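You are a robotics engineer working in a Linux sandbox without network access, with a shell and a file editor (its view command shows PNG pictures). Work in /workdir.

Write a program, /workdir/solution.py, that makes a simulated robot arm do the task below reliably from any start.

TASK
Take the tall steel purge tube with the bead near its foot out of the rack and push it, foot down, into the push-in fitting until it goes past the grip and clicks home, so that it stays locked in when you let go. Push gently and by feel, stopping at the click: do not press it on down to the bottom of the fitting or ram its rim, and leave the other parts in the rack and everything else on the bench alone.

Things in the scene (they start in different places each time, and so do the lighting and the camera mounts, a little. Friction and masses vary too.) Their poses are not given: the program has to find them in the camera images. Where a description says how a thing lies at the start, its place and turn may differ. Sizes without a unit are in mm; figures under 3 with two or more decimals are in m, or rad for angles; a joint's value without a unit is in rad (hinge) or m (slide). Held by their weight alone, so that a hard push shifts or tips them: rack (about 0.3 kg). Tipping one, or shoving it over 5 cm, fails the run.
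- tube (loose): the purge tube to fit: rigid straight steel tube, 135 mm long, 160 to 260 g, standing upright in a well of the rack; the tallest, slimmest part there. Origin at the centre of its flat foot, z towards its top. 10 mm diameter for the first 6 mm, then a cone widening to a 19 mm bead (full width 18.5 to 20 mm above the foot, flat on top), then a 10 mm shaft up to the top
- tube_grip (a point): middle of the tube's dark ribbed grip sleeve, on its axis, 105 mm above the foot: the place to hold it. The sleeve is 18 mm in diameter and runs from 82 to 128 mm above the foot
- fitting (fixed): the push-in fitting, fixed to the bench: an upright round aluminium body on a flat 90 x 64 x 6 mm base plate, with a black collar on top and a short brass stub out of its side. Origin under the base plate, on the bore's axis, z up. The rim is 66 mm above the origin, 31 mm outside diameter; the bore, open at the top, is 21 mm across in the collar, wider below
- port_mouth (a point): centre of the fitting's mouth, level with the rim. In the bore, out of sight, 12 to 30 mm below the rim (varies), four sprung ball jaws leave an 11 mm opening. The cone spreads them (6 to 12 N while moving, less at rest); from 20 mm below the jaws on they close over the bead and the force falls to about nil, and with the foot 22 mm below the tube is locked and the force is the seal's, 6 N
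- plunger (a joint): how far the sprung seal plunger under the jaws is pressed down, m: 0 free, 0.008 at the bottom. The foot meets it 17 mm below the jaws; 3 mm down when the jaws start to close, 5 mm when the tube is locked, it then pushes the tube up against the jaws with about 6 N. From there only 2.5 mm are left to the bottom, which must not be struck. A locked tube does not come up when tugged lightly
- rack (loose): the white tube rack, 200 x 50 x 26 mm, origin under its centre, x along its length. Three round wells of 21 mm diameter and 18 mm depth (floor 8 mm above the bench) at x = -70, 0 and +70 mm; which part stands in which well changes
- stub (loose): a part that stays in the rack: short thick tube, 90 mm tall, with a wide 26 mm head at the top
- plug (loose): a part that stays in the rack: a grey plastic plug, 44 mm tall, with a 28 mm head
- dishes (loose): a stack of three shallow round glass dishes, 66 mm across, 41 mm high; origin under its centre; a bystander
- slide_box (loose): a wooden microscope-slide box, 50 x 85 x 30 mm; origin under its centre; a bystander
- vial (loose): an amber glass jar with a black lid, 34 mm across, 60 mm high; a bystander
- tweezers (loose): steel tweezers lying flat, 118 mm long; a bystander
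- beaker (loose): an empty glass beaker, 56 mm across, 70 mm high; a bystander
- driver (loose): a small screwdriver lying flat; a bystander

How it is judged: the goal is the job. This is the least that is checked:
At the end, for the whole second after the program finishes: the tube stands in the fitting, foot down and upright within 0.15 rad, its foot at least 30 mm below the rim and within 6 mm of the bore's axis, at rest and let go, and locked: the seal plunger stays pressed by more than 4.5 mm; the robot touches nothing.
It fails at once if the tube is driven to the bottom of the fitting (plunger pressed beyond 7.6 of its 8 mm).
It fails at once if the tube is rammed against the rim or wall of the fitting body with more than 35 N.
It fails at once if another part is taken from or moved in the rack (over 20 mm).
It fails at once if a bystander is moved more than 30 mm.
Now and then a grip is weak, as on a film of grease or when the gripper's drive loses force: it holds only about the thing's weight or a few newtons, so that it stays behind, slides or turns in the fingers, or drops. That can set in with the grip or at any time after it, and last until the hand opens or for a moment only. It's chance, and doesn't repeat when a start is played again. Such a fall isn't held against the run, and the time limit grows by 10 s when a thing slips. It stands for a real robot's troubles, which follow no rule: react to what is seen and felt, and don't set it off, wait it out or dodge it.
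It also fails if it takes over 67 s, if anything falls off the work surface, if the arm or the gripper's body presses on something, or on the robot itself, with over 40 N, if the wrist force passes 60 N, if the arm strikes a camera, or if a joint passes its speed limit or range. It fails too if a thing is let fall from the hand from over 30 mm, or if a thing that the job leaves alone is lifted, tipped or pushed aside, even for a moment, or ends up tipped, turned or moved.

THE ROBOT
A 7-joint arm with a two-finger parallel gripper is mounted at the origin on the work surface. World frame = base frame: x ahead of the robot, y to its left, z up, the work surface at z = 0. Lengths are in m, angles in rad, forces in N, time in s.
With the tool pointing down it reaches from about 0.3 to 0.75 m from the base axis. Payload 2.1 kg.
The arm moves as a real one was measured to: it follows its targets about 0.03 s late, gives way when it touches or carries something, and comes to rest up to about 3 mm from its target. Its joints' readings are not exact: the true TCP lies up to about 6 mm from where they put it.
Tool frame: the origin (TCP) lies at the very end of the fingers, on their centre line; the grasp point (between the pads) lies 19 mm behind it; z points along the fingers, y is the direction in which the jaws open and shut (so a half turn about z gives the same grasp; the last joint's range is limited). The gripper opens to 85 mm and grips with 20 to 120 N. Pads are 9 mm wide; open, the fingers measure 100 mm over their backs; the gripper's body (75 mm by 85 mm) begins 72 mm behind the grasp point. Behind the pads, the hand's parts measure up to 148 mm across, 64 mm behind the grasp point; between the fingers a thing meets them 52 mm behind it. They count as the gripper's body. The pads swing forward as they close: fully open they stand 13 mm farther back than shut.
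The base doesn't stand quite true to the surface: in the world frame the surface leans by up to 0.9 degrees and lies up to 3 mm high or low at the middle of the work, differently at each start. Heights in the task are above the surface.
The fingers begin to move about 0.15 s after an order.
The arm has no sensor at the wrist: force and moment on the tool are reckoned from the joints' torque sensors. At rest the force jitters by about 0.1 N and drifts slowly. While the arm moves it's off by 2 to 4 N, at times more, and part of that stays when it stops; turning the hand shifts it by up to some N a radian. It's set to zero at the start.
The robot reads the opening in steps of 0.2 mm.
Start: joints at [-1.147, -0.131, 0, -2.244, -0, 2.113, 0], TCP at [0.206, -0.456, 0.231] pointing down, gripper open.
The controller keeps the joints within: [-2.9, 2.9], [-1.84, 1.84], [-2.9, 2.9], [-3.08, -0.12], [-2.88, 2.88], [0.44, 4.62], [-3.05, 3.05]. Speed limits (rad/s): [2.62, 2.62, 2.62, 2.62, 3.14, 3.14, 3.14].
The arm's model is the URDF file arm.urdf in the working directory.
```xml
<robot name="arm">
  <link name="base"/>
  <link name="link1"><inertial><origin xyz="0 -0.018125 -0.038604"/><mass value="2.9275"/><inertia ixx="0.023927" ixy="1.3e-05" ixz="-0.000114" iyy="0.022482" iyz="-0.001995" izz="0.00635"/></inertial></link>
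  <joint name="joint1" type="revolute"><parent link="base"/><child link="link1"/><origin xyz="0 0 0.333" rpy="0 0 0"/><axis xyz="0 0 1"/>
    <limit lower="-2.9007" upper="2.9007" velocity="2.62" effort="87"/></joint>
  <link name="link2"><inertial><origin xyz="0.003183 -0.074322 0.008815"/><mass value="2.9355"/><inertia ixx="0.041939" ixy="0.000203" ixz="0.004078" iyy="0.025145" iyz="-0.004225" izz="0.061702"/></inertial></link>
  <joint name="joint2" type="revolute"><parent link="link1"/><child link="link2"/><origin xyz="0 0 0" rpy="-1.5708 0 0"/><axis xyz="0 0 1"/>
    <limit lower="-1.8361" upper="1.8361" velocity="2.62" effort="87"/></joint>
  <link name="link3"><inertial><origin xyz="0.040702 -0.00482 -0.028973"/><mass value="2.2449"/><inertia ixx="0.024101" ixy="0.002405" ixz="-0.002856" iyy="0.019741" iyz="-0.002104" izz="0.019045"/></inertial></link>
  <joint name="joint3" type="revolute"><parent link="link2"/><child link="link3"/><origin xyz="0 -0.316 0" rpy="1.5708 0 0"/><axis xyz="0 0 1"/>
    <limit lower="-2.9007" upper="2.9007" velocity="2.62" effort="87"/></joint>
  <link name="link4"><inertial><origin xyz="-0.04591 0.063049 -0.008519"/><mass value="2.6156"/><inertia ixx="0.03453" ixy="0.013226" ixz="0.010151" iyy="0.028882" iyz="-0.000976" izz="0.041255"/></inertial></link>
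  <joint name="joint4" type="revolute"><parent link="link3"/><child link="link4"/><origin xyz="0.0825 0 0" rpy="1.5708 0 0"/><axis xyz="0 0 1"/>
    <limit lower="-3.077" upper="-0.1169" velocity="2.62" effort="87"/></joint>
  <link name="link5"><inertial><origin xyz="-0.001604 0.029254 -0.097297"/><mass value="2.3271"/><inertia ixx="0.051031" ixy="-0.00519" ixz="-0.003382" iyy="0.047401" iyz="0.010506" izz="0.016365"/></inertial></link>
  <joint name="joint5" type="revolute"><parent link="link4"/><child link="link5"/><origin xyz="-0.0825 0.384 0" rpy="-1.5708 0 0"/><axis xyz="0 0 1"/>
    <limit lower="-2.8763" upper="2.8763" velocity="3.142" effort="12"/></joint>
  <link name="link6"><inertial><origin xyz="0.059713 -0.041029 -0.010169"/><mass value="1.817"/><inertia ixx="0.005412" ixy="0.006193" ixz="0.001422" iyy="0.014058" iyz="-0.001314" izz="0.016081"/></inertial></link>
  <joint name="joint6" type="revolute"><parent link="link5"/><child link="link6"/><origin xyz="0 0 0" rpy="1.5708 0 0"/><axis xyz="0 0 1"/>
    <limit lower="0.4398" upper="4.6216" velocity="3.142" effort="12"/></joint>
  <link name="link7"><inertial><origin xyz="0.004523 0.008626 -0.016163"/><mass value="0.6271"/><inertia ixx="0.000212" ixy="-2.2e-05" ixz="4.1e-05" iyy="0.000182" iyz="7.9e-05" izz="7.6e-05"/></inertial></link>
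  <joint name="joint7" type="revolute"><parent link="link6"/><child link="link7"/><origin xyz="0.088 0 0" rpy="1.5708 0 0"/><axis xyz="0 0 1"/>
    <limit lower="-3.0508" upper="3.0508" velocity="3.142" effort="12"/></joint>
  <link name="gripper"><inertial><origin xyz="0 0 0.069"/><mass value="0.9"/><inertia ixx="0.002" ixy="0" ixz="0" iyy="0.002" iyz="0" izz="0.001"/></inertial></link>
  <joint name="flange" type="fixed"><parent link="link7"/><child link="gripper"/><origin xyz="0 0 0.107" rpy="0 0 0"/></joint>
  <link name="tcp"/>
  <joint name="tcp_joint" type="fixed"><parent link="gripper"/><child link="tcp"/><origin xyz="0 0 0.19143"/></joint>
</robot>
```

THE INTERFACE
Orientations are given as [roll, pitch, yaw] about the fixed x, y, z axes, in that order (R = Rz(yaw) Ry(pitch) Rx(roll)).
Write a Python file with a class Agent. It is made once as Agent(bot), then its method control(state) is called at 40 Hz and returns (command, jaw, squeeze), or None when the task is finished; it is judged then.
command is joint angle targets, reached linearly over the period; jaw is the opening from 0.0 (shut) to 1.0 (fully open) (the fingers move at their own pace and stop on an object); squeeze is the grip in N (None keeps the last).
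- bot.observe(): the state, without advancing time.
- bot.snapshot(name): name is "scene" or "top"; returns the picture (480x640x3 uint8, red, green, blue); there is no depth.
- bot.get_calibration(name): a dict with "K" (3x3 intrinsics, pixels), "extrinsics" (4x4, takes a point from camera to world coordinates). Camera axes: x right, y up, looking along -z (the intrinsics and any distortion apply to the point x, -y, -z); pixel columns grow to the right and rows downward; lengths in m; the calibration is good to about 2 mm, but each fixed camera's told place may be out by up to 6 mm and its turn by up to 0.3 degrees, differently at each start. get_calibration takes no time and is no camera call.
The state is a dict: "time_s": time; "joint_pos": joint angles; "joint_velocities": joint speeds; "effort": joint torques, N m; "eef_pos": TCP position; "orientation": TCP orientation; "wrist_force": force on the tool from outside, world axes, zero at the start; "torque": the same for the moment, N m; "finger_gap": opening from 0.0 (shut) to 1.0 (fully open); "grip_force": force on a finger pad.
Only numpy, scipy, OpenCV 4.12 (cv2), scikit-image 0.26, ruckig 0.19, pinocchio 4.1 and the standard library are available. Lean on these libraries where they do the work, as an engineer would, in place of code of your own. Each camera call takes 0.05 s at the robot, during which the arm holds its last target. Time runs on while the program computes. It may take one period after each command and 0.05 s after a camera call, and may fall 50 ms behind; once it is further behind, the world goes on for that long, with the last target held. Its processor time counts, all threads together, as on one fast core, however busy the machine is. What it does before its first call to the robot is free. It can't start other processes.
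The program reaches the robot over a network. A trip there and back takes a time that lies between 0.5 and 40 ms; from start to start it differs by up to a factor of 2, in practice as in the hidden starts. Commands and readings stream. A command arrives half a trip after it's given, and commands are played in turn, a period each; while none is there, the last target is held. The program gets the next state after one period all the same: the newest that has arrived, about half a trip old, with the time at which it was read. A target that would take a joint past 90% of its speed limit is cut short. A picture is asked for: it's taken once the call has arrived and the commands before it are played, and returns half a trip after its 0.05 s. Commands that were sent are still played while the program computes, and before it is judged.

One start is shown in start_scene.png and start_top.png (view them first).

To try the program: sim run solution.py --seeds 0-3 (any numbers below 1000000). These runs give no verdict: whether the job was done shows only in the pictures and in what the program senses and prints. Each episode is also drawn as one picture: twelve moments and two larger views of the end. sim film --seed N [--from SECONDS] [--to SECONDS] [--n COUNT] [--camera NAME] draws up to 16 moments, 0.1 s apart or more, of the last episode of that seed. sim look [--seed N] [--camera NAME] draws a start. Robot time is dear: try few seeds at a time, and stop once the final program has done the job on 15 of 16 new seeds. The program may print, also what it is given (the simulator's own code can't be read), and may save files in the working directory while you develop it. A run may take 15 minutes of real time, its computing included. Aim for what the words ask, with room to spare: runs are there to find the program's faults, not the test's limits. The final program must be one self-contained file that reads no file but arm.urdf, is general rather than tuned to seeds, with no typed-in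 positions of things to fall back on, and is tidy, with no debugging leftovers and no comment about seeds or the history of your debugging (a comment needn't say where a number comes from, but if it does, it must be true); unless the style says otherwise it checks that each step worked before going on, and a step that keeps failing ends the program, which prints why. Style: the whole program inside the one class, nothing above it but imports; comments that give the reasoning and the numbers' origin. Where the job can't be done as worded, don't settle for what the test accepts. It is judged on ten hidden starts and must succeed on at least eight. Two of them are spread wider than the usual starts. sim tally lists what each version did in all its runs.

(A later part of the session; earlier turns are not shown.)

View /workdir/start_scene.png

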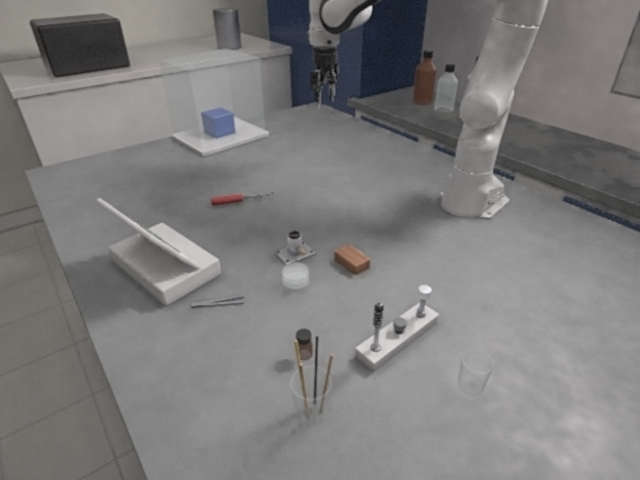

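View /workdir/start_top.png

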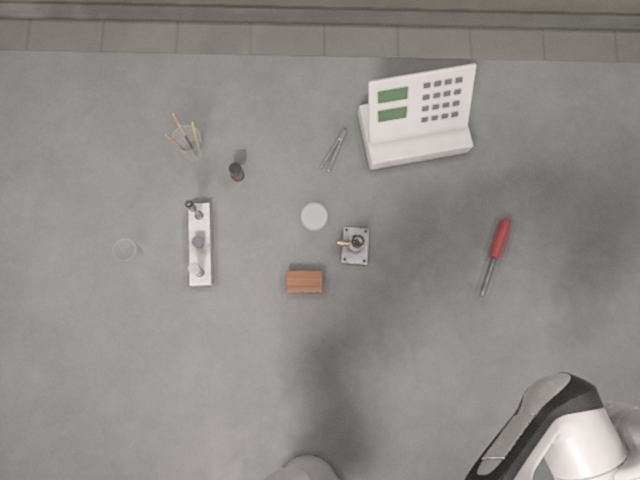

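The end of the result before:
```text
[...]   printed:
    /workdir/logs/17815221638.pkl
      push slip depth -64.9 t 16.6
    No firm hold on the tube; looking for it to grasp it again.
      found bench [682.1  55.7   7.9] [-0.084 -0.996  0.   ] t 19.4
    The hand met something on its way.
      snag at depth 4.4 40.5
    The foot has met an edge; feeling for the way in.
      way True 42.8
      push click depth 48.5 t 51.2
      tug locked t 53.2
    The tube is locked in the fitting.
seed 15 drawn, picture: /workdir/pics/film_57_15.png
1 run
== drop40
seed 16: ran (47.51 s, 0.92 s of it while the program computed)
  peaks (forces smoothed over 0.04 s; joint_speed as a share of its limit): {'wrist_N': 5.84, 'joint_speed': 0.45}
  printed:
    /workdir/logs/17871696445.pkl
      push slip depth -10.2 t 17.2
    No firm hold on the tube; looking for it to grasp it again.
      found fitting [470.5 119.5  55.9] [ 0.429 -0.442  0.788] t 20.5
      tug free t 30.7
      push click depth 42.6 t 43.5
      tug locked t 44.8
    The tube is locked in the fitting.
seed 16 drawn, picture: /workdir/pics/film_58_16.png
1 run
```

```bash
cd /workdir; python - <<'E'
import pickle,numpy as np
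d=pickle.load(open('data/s0.pkl','rb'))
def ray(c,u):
    K,T=d[c+'_cal']['K'],d[c+'_cal']['extrinsics'];v=np.linalg.solve(K,[*u,1])*[1,-1,-1];v=T[:3,:3]@v;return T[:3,3],v/np.linalg.norm(v)
for a in[(288,333),(308,330),(323,348)]:
  for b in[(172,124),(192,130),(165,145)]:
    (p,u),(q,v)=ray('scene',a),ray('top',b);t=np.linalg.lstsq(np.c_[u,-v],q-p)[0];e=np.linalg.norm(p+t[0]*u-q-t[1]*v)
    if e<.02:print(a,b,(p+t[0]*u).round(3),round(e,3))
E
sed -n 1,470p solution.py; awk 'length>110' solution.py; wc -l solution.py
```

```text
(288, 333) (192, 130) [0.809 0.269 0.159] 0.006
(308, 330) (172, 124) [0.801 0.31  0.196] 0.002
(323, 348) (165, 145) [0.782 0.323 0.156] 0.017
import cv2
import numpy as np
import pinocchio as pin
from ruckig import InputParameter, Ruckig, Trajectory
from scipy import ndimage, optimize
from scipy.spatial.transform import Rotation


class Agent:
    """Takes the purge tube from the rack and clicks it into the push-in fitting.

    The cameras and the joint readings are each out by more than the pads' half width (4.5 mm)
    or the foot's play in the mouth (5.5 mm). So the hand is first shown to both cameras near
    each work place, and what they see is then placed relative to the hand. The push goes by
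    force, and a tug proves the lock. A tube that slips is looked for and grasped anew.

    The job is a generator that yields once per control period. A step that cannot be done
    raises RuntimeError, which ends the program with its reason.
    """

    DT = 0.025
    UP = np.array([0.0, 0.0, 1.0])

    # From the task's description (m).
    RACK = (0.200, 0.050, 0.026)
    WELLS, WELL_FLOOR, WELL_DEPTH = (-0.070, 0.0, 0.070), 0.008, 0.018
    RIM, RIM_DIAMETER = 0.066, 0.031
    LENGTH, SLEEVE, SLEEVE_DIAMETER, GRIP = 0.135, (0.082, 0.128), 0.018, 0.105
    PAD_SETBACK, FULL_GAP = 0.019, 0.085
    LOCKED_DEPTH = (0.034, 0.052)  # jaws 12 to 30 mm below the rim, lock 22 mm below them
    TUBE_WEIGHT = 2.0  # N, the middle of 160 to 260 g

    # Read off camera pictures: the plate's four screws (x, y, height) and the collar's height.
    SCREWS, COLLAR = (0.0365, 0.0237, 0.008), 0.008
    # The black parts of one half of the hand, opened to the sleeve's width, fitted to pictures
    # of it in several poses: half thickness and (y, z) outline, in mm in the tool frame.
    HAND = (
        (6.4, ((17, -52), (22, -55), (21.5, -27), (17, -26))),
        (8.5, ((10.5, -69), (31.5, -71.5), (35.5, -64), (12, -55))),
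        (12.5, ((37.5, -64), (63, -108.5), (51, -109), (28, -66.5))),
        (12.0, ((29.5, -113.5), (62, -113), (56, -98), (32, -110))),
        (16.5, ((7, -109), (20.5, -127), (21, -71), (12.5, -68))),
        (7.5, ((0, -136), (43.5, -136), (39.5, -119), (16.5, -88), (0, -91.5))),
    )

    MAP_STEP = 0.0025  # about one pixel of the top camera
    OPEN_GAP = 0.040  # 11 mm clear on each side of the sleeve, yet clear of the neighbours
    SQUEEZE = 80.0
    # The foot clears the stub (98 mm) even if the tube hangs 50 mm too low, by its very top.
    CARRY_HEIGHT = 0.240
    # In recorded pushes the lock lay about 2.8 mm past the point where the force began to fall.
    # Stopping 0.9 mm beyond that makes sure of it and leaves about 2 mm to the bottom.
    CLICK_TRAVEL = 0.0037
    # Pictures give the tube's place in the fingers to about 3 mm; beyond this it has slid.
    SLIDE_LIMIT = 0.008

    def __init__(self, bot):
        self.model = pin.buildModelFromUrdf("arm.urdf")
        self.data = self.model.createData()
        self.tcp = self.model.getFrameId("tcp")
        self.limits = (self.model.lowerPositionLimit + 0.08, self.model.upperPositionLimit - 0.08)
        self.bot = bot
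        self.cal = {cam: bot.get_calibration(cam) for cam in ("top", "scene")}
        self.q = None
        self.gap = self.SLEEVE_DIAMETER
        self.job = self.run()

    def control(self, state):
        self.pos = np.array(state["eef_pos"])
        self.rot = Rotation.from_euler("xyz", state["orientation"]).as_matrix()
        self.force = np.array(state["wrist_force"])
        self.opening = state["finger_gap"] * self.FULL_GAP
        self.grip_force = state["grip_force"]
        if self.q is None:
            self.q = self.home = np.array(state["joint_pos"])
        try:
            next(self.job)
        except StopIteration:
            return None
        except RuntimeError as reason:
            print(f"Giving up: {reason}.")
            return None
        return self.q, self.gap / self.FULL_GAP, self.SQUEEZE

    # ------------------------------------------------------------------ the job

    def run(self):
        yield from self.survey()
        place, foot, axis = "rack", self.well, self.UP
        for attempt in range(5):
            if attempt:
                print("No firm hold on the tube; looking for it to grasp it again.")
                place, foot, axis = yield from self.find_again(place)
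            grasp = self.grasp_lying if place == "bench" else self.grasp_standing
            yield from grasp(foot, axis)
            outcome = "free" if self.firm() else "slip"
            if outcome == "free" and place == "fitting":
                # It may be locked already, and another push would then strike the bottom.
                yield from self.straighten()
                outcome = yield from self.tug()
            if outcome == "free" and (yield from self.lift()):
                place = "fitting"
                yield from self.present()
                outcome = yield from self.seat()
            yield from self.let_go()
            if outcome == "locked":
                print("The tube is locked in the fitting.")
                return
        raise RuntimeError("the tube was not locked in after five grasps")

    def survey(self):
        """Finds the tube and the mouth in the arm's own coordinates."""
        for _ in range(3):
            self.first = {cam: self.picture(cam, 2) for cam in self.cal}
            found = self.find_parts(self.first)
            if found:
                break
            yield
        else:
            raise RuntimeError("cannot make out the tube in its rack and the fitting")
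        well, sleeve, base, collar = found

        # The arm hides an upright hand from the top camera, so the hand is tipped outwards to
        # 0.7 rad from the line of sight. Nearer than 0.56 m that would over-bend the elbow.
        self.top_errors = []
        for target in (base, well):
            bearing = np.arctan2(target[1], target[0])
            outward = self.heading(bearing)[:, 0]
            p = outward * np.clip(np.hypot(*target[:2]), 0.56, 0.64) + 0.23 * self.UP
            ray = p - self.eye("top")
            tilt = 0.7 + np.arctan2(ray @ outward, -ray[2])
            error = yield from self.show_hand("top", p, self.pointing(bearing, tilt))
            self.top_errors.append((target, error))
        p = np.r_[well[:2], 0.18]
        self.scene_error = yield from self.show_hand("scene", p, self.pointing(self.facing(p)))

        self.well = self.triangulate(self.WELL_FLOOR, (well, self.WELL_DEPTH), (sleeve, self.GRIP))
        self.fitting_views = ((base, self.SCREWS[2] - self.RIM), (collar, 0.0))
        self.mouth = self.triangulate(self.RIM, *self.fitting_views)

    def grasp_standing(self, foot, axis):
        """Grasps the sleeve from above. The jaws close along the scene camera's line of sight,
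        so the narrow pads need accuracy only across it, where that camera is best."""
        grip = foot + self.GRIP * axis
        # If the hand cannot lean with the tube, it stays upright and takes the tube aslant.
        lean = (np.arctan2(axis[1], axis[0]) + np.pi / 2) % np.pi - np.pi / 2
        for R in (self.tipped(axis) @ self.pointing(self.facing(foot) - np.pi / 2), self.pointing(lean)):
            p = grip + self.PAD_SETBACK * R[:, 2]
            above = p - 0.065 * R[:, 2]
            if self.reachable(above, p, R):
                break
        else:
            raise RuntimeError("the tube is out of reach")
        self.gap = self.OPEN_GAP
        yield from self.swing(above, R)
        if (yield from self.approach(p, 0.045)):
            yield from self.settle(p)
            yield from self.close_on(foot, axis)

    def grasp_lying(self, foot, axis):
        """Grasps a fallen tube with the fingers slanted 30 degrees towards its foot: steep
        enough to pass between bystanders, and the tube can still be held upright afterwards."""
        across = np.cross(self.UP, axis)
        grip = foot + 0.100 * axis
        fingers = [-np.sin(slant) * axis - np.cos(slant) * self.UP for slant in np.radians([30, 15, 0])]
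        # Of the two equal grasps, the one nearer the last joint's middle comes first.
        across *= 1.0 if np.cross(grip, across)[2] < 0 else -1.0
        for R in (np.c_[np.cross(y, z), y, z] for z in fingers for y in (across, -across)):
            if self.reachable(np.r_[grip[:2], self.CARRY_HEIGHT], grip, R):
                break
        else:
            raise RuntimeError("the fallen tube is out of reach")
        self.gap = self.OPEN_GAP
        yield from self.swing(np.r_[grip[:2], self.CARRY_HEIGHT], R)
        # Something may stand beside the sleeve, so either end of it is tried next.
        for along in (0.0, 0.020, -0.014):
            p = grip + along * axis + 0.005 * R[:, 2]
            yield from self.line(np.r_[self.fk(self.q)[0][:2], 0.11], 0.25)
            yield from self.line(np.r_[p[:2], 0.11], 0.1)
            if (yield from self.touch_bench(p)):
                yield from self.close_on(foot, axis)
                return
        yield from self.let_go()
        raise RuntimeError("there is no room for the fingers beside the fallen tube")

    def touch_bench(self, p):
        """Feels for the bench under p, as the pads must reach below the tube's axis, which is
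        only 9 mm above it. Returns False if the fingers land on something else."""
        if not (yield from self.approach(p + 0.016 * self.UP, 0.05)):
            return False
        yield from self.wait(0.15)
        tare = self.force[2]
        while self.force[2] - tare < 5 and self.pos[2] > p[2] - 0.010:
            self.nudge(np.r_[0.05 * (p - self.pos)[:2], -0.012 * self.DT])
            yield
        if self.pos[2] > p[2] + 0.004:
            return False
        # Back off, as the pads swing about 2 mm forward while they close.
        yield from self.settle(self.pos + 0.003 * self.UP, 0.6)
        return True

    def close_on(self, foot, axis):
        """Closes slowly, not to knock the tube, and notes how it lies in the hand."""
        self.tare = self.force - self.TUBE_WEIGHT * self.UP
        for self.gap in np.linspace(self.OPEN_GAP, 0.015, 22):
            yield
        self.gap = 0.0
        yield from self.wait(0.5)
        # The jaws have centred it and squared it in their own direction.
        self.held_foot, self.held_axis = (v @ self.rot * [1, 0, 1] for v in (foot - self.pos, axis))
        self.held_axis /= np.linalg.norm(self.held_axis)

    def holding(self):
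        """The sleeve holds the fingers about 16 mm apart, the bare shaft about 8 mm."""
        return self.gap == 0 and 0.005 < self.opening < 0.024

    def firm(self):
        return self.holding() and self.grip_force > self.SQUEEZE / 2

    def foot(self):
        return self.pos + self.rot @ self.held_foot

    def straighten(self):
        """Turns a tube that leans in the fitting upright about its foot."""
        p, R = self.fk(self.q)
        foot = p + R @ self.held_foot
        lean = pin.log3(self.tipped(R @ self.held_axis))
        for share in np.linspace(0, 1, 8 + int(120 * np.linalg.norm(lean))):
            turned = pin.exp3(-lean * np.sin(share * np.pi / 2) ** 2) @ R
            self.q = self.ik(foot - turned @ self.held_foot, turned, self.q)
            yield
        yield from self.wait(0.15)

    def lift(self):
        """Draws a standing tube out along its axis, then rises to carrying height.
        Returns whether the tube came along."""
        p, R = self.fk(self.q)
        axis = R @ self.held_axis
        if axis[2] > 0.5:
            if not (yield from self.approach(p + 0.025 * axis, 0.05)):
                return False
            if not self.firm():  # back into the hole, rather than carry it in a failing grip
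                yield from self.approach(p, 0.04)
                return False
            p = p + 0.025 * axis
        yield from self.line(np.r_[p[:2], max(p[2], self.CARRY_HEIGHT)], 0.25)
        yield from self.wait(0.1)
        return self.holding()

    def present(self):
        """Carries the tube upright to just above the mouth, checking hand and tube on the way."""
        upright = self.tipped(self.fk(self.q)[1] @ self.held_axis).T @ self.fk(self.q)[1]
        turn = self.facing(self.mouth) - np.arctan2(upright[0, 1], -upright[1, 1])
        above = self.mouth + 0.065 * self.UP
        # Best is the hand's flat side to the scene camera, which then sees the sleeve between
        # the fingers. A slanted hand may need another heading to stay within the joints' range.
        turns = [self.heading(turn + aside + half) @ upright
                 for aside in (0, 0.5, -0.5, 1, -1, np.pi / 2) for half in (0, np.pi)]
        for R in sorted(turns, key=lambda R: not self.sleeve_in_view(above, R)):
            p = above - R @ self.held_foot
            if self.reachable(p, p - 0.125 * self.UP, R):
                break
        else:
            raise RuntimeError("the tube cannot be held upright over the fitting with this grasp")
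        yield from self.swing(p, R)
        error = yield from self.sight_hand("scene")
        if not self.holding():
            return
        if error is not None:
            self.scene_error = error
            self.mouth = self.triangulate(self.RIM, *self.fitting_views)
        self.held_foot = self.held_foot + (self.see_slide() or 0.0) * self.held_axis
        target = self.mouth + 0.010 * self.UP
        yield from self.line(target - R @ self.held_foot, 0.1)
        yield from self.settle(target - self.rot @ self.held_foot, 0.3)

    def seat(self):
        """Pushes until a tug proves the lock. Returns "locked", or "slip" if the tube needs a
        new grasp."""
        for _ in range(3):
            outcome = yield from self.push()
            if outcome == "slip" or self.has_slid():
                return "slip"
            result = yield from self.tug()
            if result == "locked":
                return result
            # Push again only if the tube is seen to have come up with the hand. If it was the
            # fingers that slid, it may be locked.
            if result != "free" or not self.holding() or self.has_slid(if_unclear=True):
                return "slip"
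            print(f"The tube is not locked ({outcome}).")
        raise RuntimeError("three pushes did not lock the tube")

    def push(self):
        """Lowers the tube by feel. Returns "click", "jam" or "slip"."""
        aim, trace, readings, looked, snags = self.foot()[:2], [], [], 0.015, 0
        # The force reading shifts when the arm moves, so it is tared on the way down.
        for _ in range(14):
            if not self.holding():
                return "slip"
            self.creep(aim, -0.008)
            yield
            readings.append(self.force)
        self.tare = np.mean(readings[-6:], 0)
        while self.holding():
            load, depth = self.force - self.tare, self.depth()
            trace.append((depth, load[2]))
            depths, loads = np.array(trace).T
            near = depths > depths[-2:].min() - 0.003
            peak = loads[near].max()

            # The cone's force builds up over 10 mm, to a peak of 7 to 10 N as measured.
            # A rise of 5.5 N within 0.8 mm is the rim or the top of a jaw.
            if load[2] > 18 or load[2] - loads[depths > depth - 0.0008].min() > 5.5:
                snags += 1
                if snags > 3 or not (yield from self.feel_for_way()):
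                    yield from self.unload(2.0)
                    return "jam"
                aim, trace = self.foot()[:2], []
                continue

            # The click: over the bead the force falls by 5 N or more within 3 mm, while the
            # reading itself wanders by about 1 N. A foot slipping off an edge feels alike, but
            # has no loaded run up the cone before it and is too shallow for a lock.
            run_up = loads[~near & (depths > depth - 0.006)]
            plausible = depth > self.LOCKED_DEPTH[0] - 0.006 or (len(run_up) and run_up.mean() > 2)
            if plausible and peak > 4.5 and load[2] < peak - 1.8:
                crest = depths[near & (loads > peak - 0.5)].max()
                yield from self.finish_click(self.pos[2] + depth - crest - self.CLICK_TRAVEL)
                return "click"

            # The fingers are sliding if the hand has gone too deep, or has pushed for longer
            # than the cone and bead are long (14 mm).
            if depth > self.LOCKED_DEPTH[1] + 0.008 or depth - depths[loads < 3].max(initial=depths[0]) > 0.017:
                break
            # A lighter slide feels like no load at all, so look now and then. Not near the
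            # click, though: the arm must not go unwatched there.
            if depth > looked + 0.008 and peak < 5:
                looked = depth
                if self.has_slid():
                    break
            if depth > 0.002:
                aim = aim + self.give_way(load)
            self.creep(aim, -np.interp(load[2], (2.0, 5.0), (0.009, 0.003)))
            yield
        return "slip"

    def feel_for_way(self):
        """Slides the blocked foot round a widening spiral under a light load until it drops in.
        The turns are 3.5 mm apart, finer than the play in the mouth and the jaws' lead-in."""
        print("The foot has met an edge; feeling for the way in.")
        yield from self.unload(3.0)
        centre, start, angle = self.foot()[:2], self.depth(), 0.0
        while self.holding() and angle < 7 * np.pi:
            if self.depth() > start + 0.002:
                return True
            radius = 0.0035 * angle / (2 * np.pi)
            angle += min(0.010 / max(radius, 1e-4), 4.0) * self.DT
            load = self.force - self.tare
            centre = centre + self.give_way(load)
            aim = centre + radius * np.array([np.cos(angle), np.sin(angle)])
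            self.creep(aim, np.clip(0.003 * (load[2] - 3.5), -0.008, 0.008), gain=0.1)
            yield
        return False

    def finish_click(self, goal):
        """Ends the push with the TCP at the given height. The arm is a spring (1.8 to 5 N/mm
        as measured) that jumps ahead when the force falls, so any lead beyond the goal is
        taken out of the command at once and the rest is crept."""
        self.nudge(max(goal - self.fk(self.q)[0][2], 0.0) * self.UP)
        yield from self.wait(0.2)
        while self.pos[2] > goal and self.force[2] - self.tare[2] < 11:
            self.nudge(-0.003 * self.DT * self.UP)
            yield
        yield from self.wait(0.15)

    def depth(self):
        """How far the foot is below the rim."""
        return self.mouth[2] - self.foot()[2]

    def give_way(self, load):
        """One period's sideways step, 1 mm/s per N beyond the reading's 1.5 N of wander, so
        that the fitting centres the tube."""
        size = max(np.linalg.norm(load[:2]), 1.5)
        return load[:2] / size * min(size - 1.5, 5.0) * 0.001 * self.DT

    def creep(self, aim, climb, gain=0.05):
        """One period's step up or down at the speed climb, steering the foot to (x, y) = aim."""
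        self.nudge(np.r_[gain * (aim - self.foot()[:2]), climb * self.DT])

    def unload(self, level):
        """Eases the hand up or down until the vertical load is about the given one."""
        for _ in range(40):
            excess = self.force[2] - self.tare[2] - level
            if abs(excess) < 1.5:
                break
            self.nudge(np.sign(excess) * 0.010 * self.DT * self.UP)
            yield

    def tug(self):
        """Pulls with 4 N over the tube's weight. Returns "locked" if it holds at once,
        "free" if the hand rises 18 mm, and "unclear" if it holds only after giving way."""
        aim, start = self.foot()[:2], self.pos[2]
        while self.pos[2] - start < 0.018:
            load, risen = self.force - self.tare, self.pos[2] - start
            if load[2] < -4:
                yield from self.wait(0.2)
                risen = self.pos[2] - start
                yield from self.unload(0.0)
                return "locked" if risen < 0.003 else "unclear"
            aim = aim + self.give_way(load)
            self.creep(aim, 0.007 if risen < 0.003 else 0.015)
            yield
        yield from self.wait(0.2)
        return "free"

    def let_go(self):
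        """Opens, and draws the fingers back until they are clear of a standing tube."""
        self.gap = self.OPEN_GAP
        yield from self.wait(0.45)
        if self.opening < self.OPEN_GAP - 0.005:
            yield from self.wait(0.5)
        if self.opening < self.OPEN_GAP - 0.005:
            raise RuntimeError("the hand does not open")
        p = self.fk(self.q)[0]
        yield from self.line(np.r_[p[:2], max(p[2], 0.22)], 0.2)

    def find_again(self, place):
        """Returns the place ("rack", "fitting" or "bench"), foot and axis of a lost tube."""
        if place == "rack":
            yield from self.wait(0.3)
            pose = self.find_in_well(self.picture("scene", 2))
            if pose:
                return "rack", *pose
        # With the arm back at its start, new pictures differ from the first only by the tube.
        yield from self.swing(*self.fk(self.home))
        for _ in range(3):
            yield from self.wait(0.3)
            images = {cam: self.picture(cam, 2) for cam in self.cal}
            found = self.find_moved(images)
            if found:
                return found
            pose = self.find_in_well(images["scene"])
            if pose:
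                return "rack", *pose
        raise RuntimeError("the tube slipped from the hand and cannot be found")

    # ------------------------------------------------------------------ moving the arm

    @staticmethod
    def heading(angle):
        return Rotation.from_euler("z", angle).as_matrix()

    @staticmethod
    def pointing(yaw, tilt=0.0):
        """The hand pointing down, its fingers tipped by tilt towards the heading yaw."""
        return Rotation.from_euler("xyz", [np.pi, -tilt, yaw]).as_matrix()

    def tipped(self, axis):
        """The least rotation that takes the vertical to axis."""
        return Rotation.align_vectors(axis, self.UP)[0].as_matrix()

    def facing(self, p):
        """The yaw at which a hand at p shows its flat side to the scene camera."""
        x, y, _ = self.eye("scene") - p
        return np.arctan2(y, x)

    def fk(self, q):
        pin.framesForwardKinematics(self.model, self.data, q)
        frame = self.data.oMf[self.tcp]
            if depth > self.LOCKED_DEPTH[1] + 0.008 or depth - depths[loads < 3].max(initial=depths[0]) > 0.017:
        guesses = [np.zeros(2)] + [slope * self.heading(angle)[:2, 0] for slope, count in ((0.3, 8), (0.6, 14))
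            model = (self.silhouette(cam, solids, corner, size) + self.silhouette(cam, solids[:1], corner, size)) / 2
924 solution.py
```

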